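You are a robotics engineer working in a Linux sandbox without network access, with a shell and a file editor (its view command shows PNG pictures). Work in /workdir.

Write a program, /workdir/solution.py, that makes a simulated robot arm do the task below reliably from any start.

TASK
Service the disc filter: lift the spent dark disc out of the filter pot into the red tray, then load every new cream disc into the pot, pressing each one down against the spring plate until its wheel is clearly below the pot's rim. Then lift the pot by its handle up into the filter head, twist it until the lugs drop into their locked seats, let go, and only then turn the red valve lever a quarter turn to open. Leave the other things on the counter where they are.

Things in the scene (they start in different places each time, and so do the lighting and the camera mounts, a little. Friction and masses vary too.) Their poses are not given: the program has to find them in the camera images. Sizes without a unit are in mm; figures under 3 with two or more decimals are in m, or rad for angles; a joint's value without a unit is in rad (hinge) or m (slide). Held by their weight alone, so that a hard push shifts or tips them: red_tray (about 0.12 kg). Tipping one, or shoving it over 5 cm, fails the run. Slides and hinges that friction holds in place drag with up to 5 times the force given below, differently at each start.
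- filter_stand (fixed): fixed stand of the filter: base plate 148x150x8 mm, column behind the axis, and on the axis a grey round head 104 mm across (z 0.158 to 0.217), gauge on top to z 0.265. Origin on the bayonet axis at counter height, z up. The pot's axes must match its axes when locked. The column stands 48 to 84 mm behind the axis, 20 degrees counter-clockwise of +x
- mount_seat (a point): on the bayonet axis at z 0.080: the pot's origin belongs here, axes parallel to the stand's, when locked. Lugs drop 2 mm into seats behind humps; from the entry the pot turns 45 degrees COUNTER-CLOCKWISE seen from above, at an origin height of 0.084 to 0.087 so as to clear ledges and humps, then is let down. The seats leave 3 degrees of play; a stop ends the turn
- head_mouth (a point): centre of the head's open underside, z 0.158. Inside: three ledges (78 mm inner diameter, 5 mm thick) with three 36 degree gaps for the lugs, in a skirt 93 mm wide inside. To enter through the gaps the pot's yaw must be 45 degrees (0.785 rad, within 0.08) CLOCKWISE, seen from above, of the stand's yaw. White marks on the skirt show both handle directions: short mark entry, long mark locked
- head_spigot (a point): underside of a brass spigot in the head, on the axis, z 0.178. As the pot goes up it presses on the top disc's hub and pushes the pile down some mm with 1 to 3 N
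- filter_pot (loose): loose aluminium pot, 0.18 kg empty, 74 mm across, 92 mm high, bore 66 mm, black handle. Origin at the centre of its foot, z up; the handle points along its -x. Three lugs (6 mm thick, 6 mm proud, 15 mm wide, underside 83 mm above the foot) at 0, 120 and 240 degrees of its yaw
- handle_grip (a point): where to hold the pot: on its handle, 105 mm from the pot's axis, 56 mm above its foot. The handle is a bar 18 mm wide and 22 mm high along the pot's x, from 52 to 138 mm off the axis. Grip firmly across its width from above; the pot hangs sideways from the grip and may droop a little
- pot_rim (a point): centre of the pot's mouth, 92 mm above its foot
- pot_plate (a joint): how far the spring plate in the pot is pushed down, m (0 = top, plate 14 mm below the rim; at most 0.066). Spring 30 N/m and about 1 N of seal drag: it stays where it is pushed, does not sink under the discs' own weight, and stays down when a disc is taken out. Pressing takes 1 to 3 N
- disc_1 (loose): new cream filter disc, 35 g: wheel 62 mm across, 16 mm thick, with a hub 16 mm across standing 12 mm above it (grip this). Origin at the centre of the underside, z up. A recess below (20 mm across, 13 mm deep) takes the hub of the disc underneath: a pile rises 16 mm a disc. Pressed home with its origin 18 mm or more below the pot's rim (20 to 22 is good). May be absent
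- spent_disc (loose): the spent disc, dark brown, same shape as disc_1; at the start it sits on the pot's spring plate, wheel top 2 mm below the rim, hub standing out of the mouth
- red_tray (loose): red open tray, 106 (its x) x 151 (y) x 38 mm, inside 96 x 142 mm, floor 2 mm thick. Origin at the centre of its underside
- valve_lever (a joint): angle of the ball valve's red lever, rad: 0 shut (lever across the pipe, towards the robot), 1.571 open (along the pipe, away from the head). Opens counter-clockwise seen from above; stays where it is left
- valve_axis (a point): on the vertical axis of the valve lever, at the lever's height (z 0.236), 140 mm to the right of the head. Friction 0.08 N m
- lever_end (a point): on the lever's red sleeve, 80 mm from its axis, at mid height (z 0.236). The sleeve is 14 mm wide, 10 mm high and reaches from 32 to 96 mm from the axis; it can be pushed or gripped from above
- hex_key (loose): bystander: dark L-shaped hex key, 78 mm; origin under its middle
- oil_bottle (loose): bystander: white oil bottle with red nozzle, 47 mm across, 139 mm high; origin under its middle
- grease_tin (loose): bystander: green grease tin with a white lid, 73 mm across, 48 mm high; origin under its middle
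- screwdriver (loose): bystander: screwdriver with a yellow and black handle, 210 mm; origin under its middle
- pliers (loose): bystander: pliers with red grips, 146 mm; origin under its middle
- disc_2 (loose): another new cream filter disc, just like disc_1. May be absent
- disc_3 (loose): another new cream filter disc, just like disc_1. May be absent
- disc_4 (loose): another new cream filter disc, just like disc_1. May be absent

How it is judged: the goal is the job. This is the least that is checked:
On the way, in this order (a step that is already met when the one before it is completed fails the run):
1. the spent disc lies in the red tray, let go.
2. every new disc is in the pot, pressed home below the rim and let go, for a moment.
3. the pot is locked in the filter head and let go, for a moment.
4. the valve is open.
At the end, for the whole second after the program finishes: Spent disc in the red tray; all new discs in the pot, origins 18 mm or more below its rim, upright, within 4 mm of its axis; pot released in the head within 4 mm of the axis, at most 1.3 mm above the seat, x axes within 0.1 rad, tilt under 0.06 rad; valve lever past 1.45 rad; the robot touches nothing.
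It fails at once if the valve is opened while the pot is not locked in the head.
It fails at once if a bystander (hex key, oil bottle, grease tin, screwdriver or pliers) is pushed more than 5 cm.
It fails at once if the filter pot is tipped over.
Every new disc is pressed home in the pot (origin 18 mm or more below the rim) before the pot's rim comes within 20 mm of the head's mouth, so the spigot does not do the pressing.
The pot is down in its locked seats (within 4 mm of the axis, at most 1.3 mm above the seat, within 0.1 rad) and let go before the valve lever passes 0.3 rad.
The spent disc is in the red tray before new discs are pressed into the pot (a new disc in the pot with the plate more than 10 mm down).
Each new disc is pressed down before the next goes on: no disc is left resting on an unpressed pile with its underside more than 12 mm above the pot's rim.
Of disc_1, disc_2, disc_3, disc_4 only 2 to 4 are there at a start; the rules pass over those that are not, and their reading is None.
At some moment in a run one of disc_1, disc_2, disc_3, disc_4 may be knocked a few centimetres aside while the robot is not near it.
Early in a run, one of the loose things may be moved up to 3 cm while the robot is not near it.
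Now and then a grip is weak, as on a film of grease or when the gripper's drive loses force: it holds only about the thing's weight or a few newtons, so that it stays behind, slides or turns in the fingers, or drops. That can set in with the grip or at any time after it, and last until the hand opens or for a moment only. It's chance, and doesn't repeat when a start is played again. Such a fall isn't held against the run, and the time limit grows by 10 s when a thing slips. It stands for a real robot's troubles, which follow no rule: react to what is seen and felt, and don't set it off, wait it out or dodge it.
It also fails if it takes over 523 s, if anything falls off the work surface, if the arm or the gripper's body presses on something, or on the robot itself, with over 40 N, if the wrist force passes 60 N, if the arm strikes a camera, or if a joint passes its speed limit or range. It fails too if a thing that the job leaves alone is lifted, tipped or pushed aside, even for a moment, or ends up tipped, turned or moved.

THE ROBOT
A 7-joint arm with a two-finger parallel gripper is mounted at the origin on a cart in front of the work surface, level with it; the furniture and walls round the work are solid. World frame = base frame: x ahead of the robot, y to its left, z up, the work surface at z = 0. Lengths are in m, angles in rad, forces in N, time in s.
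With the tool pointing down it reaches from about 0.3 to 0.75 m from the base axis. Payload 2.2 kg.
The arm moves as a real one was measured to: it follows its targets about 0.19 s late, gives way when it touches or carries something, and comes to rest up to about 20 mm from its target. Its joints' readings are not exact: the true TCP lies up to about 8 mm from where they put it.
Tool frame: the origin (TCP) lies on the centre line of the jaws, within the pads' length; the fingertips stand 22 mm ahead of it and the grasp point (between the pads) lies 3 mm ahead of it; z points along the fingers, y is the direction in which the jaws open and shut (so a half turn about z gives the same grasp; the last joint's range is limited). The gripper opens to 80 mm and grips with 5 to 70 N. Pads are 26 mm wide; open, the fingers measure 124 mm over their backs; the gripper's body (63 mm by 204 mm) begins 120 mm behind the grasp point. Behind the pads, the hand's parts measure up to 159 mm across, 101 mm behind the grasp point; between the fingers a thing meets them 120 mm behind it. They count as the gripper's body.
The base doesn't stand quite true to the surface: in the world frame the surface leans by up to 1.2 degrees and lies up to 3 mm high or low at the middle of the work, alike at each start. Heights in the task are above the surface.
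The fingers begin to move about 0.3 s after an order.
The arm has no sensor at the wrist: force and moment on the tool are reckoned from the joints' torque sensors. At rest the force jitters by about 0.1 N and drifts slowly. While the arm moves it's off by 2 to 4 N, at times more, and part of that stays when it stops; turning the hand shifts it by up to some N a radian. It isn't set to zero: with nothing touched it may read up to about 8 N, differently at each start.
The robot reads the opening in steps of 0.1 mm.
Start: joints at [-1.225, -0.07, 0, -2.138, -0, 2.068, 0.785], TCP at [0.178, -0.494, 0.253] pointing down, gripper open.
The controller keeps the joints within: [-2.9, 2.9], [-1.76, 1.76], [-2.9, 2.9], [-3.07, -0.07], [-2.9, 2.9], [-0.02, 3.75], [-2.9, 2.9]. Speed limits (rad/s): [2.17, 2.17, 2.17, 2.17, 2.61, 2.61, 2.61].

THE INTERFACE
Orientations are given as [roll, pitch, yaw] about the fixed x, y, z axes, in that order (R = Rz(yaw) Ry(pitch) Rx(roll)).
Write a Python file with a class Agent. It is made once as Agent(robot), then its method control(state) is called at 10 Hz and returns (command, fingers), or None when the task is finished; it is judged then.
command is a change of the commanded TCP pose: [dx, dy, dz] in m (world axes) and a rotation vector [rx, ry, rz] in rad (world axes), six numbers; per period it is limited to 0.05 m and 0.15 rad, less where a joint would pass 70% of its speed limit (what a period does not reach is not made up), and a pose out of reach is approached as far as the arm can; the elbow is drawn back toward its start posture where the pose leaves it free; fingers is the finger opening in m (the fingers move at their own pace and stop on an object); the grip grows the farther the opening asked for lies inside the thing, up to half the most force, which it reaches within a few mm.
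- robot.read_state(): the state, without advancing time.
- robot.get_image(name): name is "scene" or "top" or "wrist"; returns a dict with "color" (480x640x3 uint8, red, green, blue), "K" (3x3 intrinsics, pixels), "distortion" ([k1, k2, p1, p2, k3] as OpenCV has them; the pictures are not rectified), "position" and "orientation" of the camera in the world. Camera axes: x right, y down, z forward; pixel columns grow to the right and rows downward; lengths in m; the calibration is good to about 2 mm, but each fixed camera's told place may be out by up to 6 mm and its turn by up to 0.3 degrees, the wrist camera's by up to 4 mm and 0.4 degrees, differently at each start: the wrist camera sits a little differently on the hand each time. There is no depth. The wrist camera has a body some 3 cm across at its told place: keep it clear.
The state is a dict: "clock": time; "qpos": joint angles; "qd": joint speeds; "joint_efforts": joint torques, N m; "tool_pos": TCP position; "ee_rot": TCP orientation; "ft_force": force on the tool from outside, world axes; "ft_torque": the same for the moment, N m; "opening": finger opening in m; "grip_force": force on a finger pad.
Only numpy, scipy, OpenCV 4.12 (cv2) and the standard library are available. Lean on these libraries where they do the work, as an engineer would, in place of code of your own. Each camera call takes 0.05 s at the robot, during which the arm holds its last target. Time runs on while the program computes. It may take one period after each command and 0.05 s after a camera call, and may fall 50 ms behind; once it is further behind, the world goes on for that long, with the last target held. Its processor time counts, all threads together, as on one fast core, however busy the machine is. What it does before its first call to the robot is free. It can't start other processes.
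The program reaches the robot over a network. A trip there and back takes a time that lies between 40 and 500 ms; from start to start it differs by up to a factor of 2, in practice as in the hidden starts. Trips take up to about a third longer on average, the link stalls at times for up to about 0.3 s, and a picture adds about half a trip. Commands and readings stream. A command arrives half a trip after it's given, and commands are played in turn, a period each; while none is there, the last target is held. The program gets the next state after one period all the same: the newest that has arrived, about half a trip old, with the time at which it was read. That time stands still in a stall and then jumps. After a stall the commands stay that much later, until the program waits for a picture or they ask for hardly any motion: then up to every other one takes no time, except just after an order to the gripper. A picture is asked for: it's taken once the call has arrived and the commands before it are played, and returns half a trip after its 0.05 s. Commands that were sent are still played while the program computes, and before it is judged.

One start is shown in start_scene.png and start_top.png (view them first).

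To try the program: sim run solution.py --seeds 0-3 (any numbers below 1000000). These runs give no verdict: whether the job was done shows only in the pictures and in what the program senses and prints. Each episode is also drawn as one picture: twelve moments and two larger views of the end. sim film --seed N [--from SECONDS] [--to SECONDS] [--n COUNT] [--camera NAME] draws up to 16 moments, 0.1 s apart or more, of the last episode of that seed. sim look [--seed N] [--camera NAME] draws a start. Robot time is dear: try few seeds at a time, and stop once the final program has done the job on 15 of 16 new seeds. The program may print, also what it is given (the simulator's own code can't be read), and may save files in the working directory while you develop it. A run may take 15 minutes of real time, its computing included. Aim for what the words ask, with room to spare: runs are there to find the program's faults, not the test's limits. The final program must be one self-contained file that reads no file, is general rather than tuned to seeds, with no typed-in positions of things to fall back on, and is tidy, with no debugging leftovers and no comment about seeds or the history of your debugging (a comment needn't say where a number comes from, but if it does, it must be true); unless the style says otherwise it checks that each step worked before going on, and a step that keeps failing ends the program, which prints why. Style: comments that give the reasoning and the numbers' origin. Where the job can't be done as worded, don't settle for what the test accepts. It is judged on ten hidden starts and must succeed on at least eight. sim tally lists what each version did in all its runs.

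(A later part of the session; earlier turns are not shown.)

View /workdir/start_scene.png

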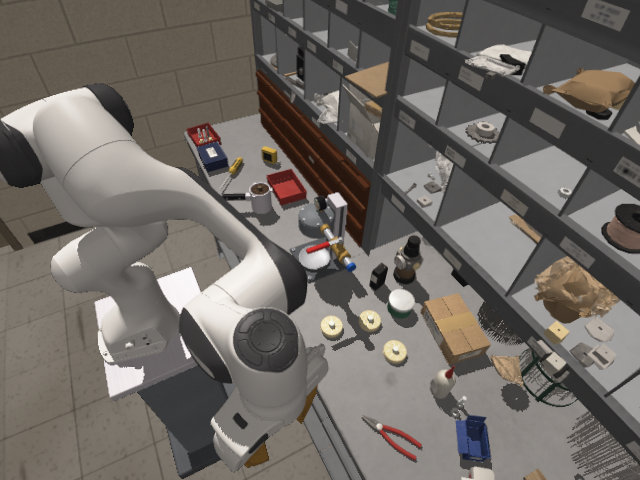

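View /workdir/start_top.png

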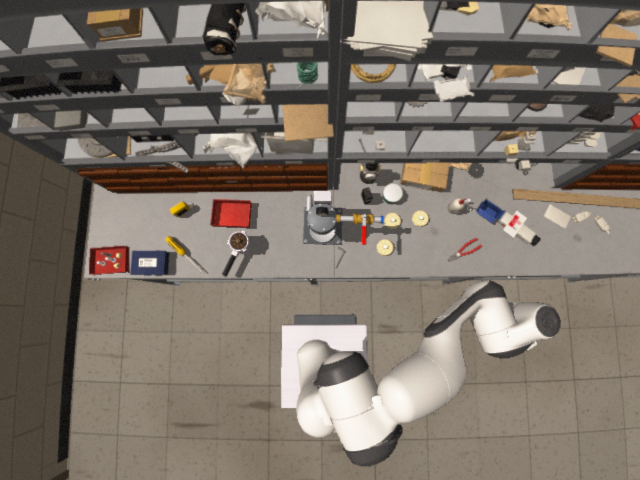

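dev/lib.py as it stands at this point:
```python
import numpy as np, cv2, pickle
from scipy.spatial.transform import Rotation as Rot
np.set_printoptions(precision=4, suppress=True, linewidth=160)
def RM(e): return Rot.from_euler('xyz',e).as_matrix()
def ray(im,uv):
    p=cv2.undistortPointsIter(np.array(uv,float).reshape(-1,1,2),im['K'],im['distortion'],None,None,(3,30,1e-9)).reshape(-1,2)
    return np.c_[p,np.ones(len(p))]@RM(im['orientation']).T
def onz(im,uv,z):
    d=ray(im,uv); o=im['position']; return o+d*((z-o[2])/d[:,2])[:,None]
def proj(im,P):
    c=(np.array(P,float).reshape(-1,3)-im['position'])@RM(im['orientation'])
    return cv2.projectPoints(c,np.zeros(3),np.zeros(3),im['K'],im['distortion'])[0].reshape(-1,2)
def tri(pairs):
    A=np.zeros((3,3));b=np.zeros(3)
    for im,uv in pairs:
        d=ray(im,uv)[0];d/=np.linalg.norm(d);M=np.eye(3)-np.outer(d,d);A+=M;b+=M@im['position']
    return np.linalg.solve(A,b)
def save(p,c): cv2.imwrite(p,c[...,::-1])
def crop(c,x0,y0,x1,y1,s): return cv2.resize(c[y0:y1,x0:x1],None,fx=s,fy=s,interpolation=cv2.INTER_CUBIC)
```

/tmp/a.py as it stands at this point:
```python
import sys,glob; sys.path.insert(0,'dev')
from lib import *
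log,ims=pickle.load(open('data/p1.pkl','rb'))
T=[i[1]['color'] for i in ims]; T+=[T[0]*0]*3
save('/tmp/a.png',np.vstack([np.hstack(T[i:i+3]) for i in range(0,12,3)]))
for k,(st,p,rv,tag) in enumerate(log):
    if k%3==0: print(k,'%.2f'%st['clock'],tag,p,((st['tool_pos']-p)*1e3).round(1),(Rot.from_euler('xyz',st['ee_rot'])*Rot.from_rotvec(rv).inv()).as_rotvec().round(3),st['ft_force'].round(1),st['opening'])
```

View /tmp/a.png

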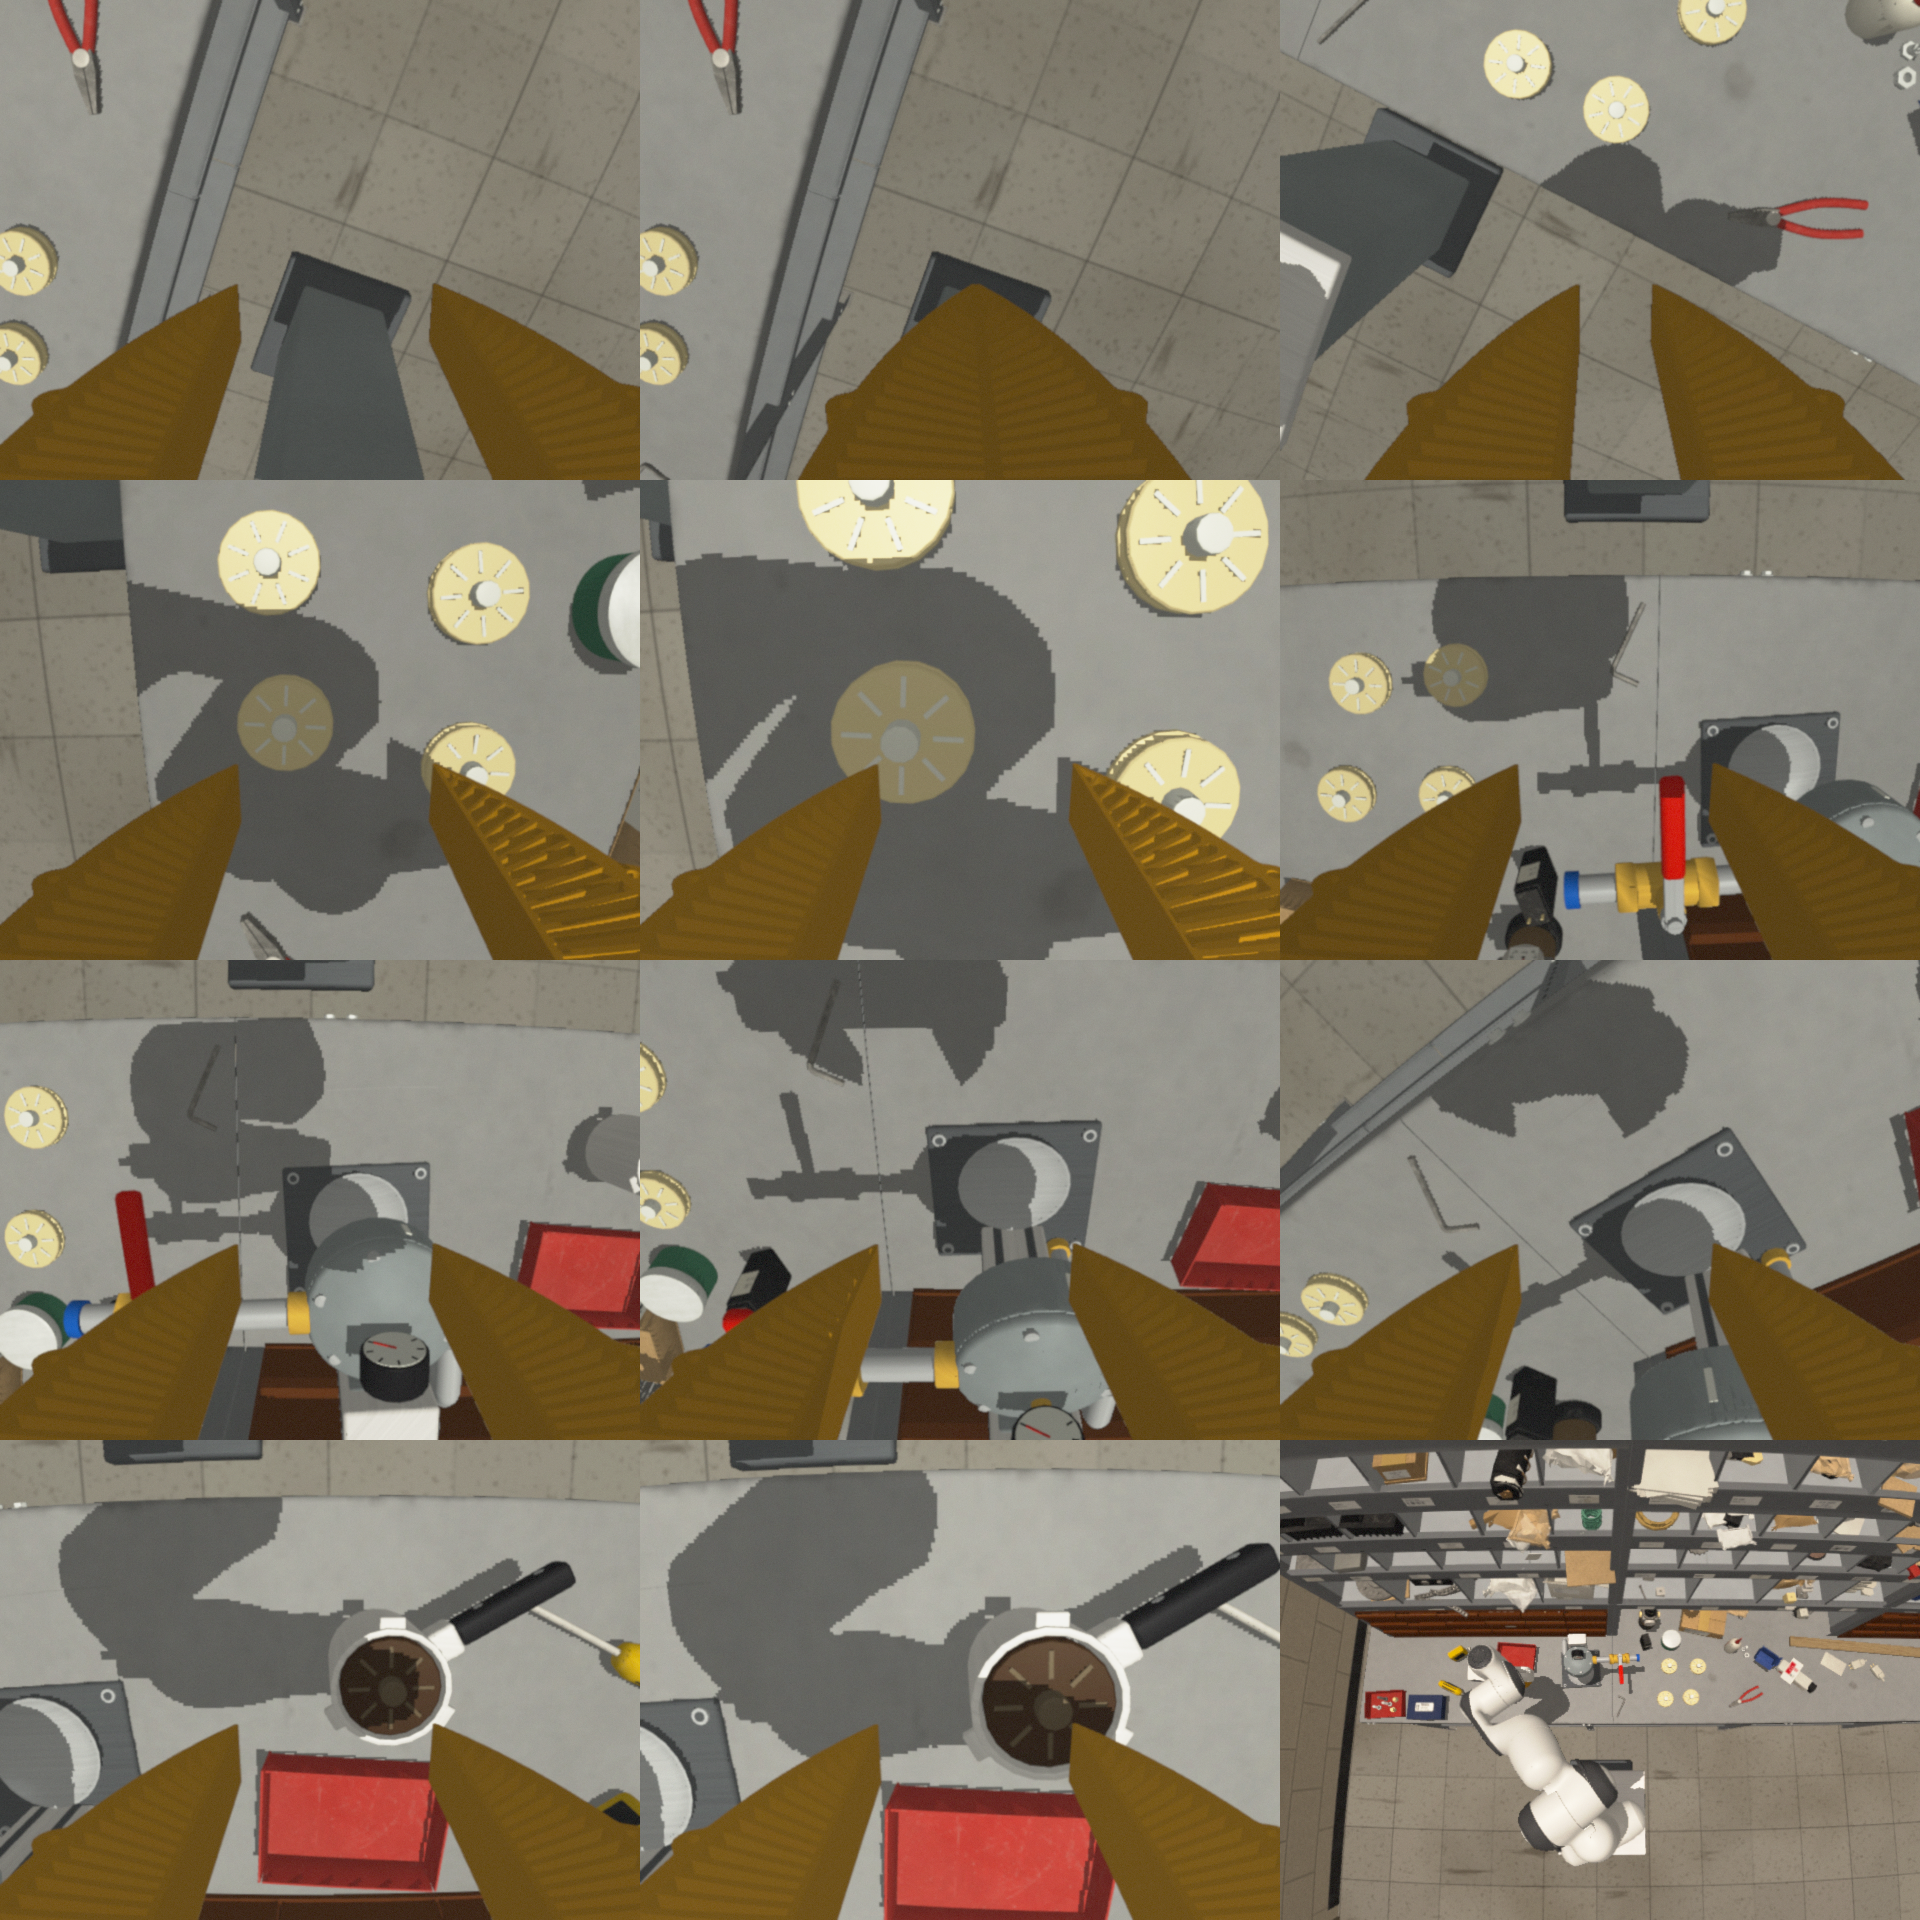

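```bash
cd /workdir; cat >> dev/lib.py <<'E'
DH=[(0,.333,0),(0,0,-np.pi/2),(0,.316,np.pi/2),(.0825,0,np.pi/2),(-.0825,.384,-np.pi/2),(0,0,np.pi/2),(.088,0,np.pi/2)]
def fk(q,L=0.107):
    T=np.eye(4);Z=[];O=[]
    for (a,d,al),t in zip(DH,q):
        c,s,ca,sa=np.cos(t),np.sin(t),np.cos(al),np.sin(al)
        T=T@np.array([[c,-s,0,a],[s*ca,c*ca,-sa,-d*sa],[s*sa,c*sa,ca,d*ca],[0,0,0,1]])
        Z.append(T[:3,2]);O.append(T[:3,3])
    p=T[:3,3]+L*T[:3,2]; Z=np.array(Z);O=np.array(O)
    return p,T[:3,:3],np.vstack([np.cross(Z,p-O).T,Z.T])
E
cat > /tmp/a.py <<'E'
import sys,glob; sys.path.insert(0,'dev')
from lib import *
log,ims=pickle.load(open('data/p1.pkl','rb'))
for k in (0,100,200,400):
    st=log[k][0]; p,R,J=fk(st['qpos'],0); print(R.T@(st['tool_pos']-p),Rot.from_matrix(R.T@RM(st['ee_rot'])).as_rotvec(),st['qpos'])
L=(R.T@(st['tool_pos']-p))[2]
try:
    import matplotlib
except Exception as e: print(e)
E_=[];Q=[];QC=[];TAU=[]
for k in range(245,len(log)):
    st,p,rv,tag=log[k]; pp,R,J=fk(st['qpos'],L)
    e=np.r_[p-st['tool_pos'],(Rot.from_rotvec(rv)*Rot.from_euler('xyz',st['ee_rot']).inv()).as_rotvec()]
    dq=np.linalg.pinv(J)@e
    Q.append(st['qpos']);QC.append(st['qpos']+dq);TAU.append(st['joint_efforts'])
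Q=np.array(Q);QC=np.array(QC);TAU=np.array(TAU)
img=np.full((7*200,1400,3),255,np.uint8)
for j in range(7):
    for A,c in ((Q,(255,0,0)),(QC,(0,0,255))):
        y=(A[:,j]-Q[:,j].mean())*2200
        cv2.polylines(img,[np.c_[np.arange(len(y))*4,j*200+100-y].astype(np.int32)],False,c,1)
    for g in range(-4,5): cv2.line(img,(0,j*200+100+g*22),(10,j*200+100+g*22),(0,0,0))
save('/tmp/a.png',img)
save('/tmp/b.png',np.vstack([np.hstack([crop(ims[10][1]['color'],290,130,530,350,4),crop(ims[4][1]['color'],170,150,410,370,4)]),np.hstack([crop(ims[7][1]['color'],260,140,500,360,4),crop(ims[7][1]['color'],260,260,500,480,4)])]))
E
python3 /tmp/a.py
```

View /tmp/a.png

View /tmp/b.png

```text
[-0.     -0.      0.2903] [ 0.    -0.    -0.785] [-1.225  -0.063   0.     -2.1422 -0.      2.0675  0.785 ]
[ 0.     -0.      0.2903] [-0.     0.    -0.785] [-0.7373  0.2514  0.0683 -2.0613 -0.0092  2.2968 -1.4322]
[0.     0.     0.2903] [-0.     0.    -0.785] [-0.1393 -0.6305  0.5788 -2.846   0.0427  2.5282 -1.4702]
[0.     0.     0.2903] [-0.     0.    -0.785] [ 0.6004  0.1884  0.0107 -2.1056 -0.0181  2.2798 -1.7412]
No module named 'matplotlib'
```

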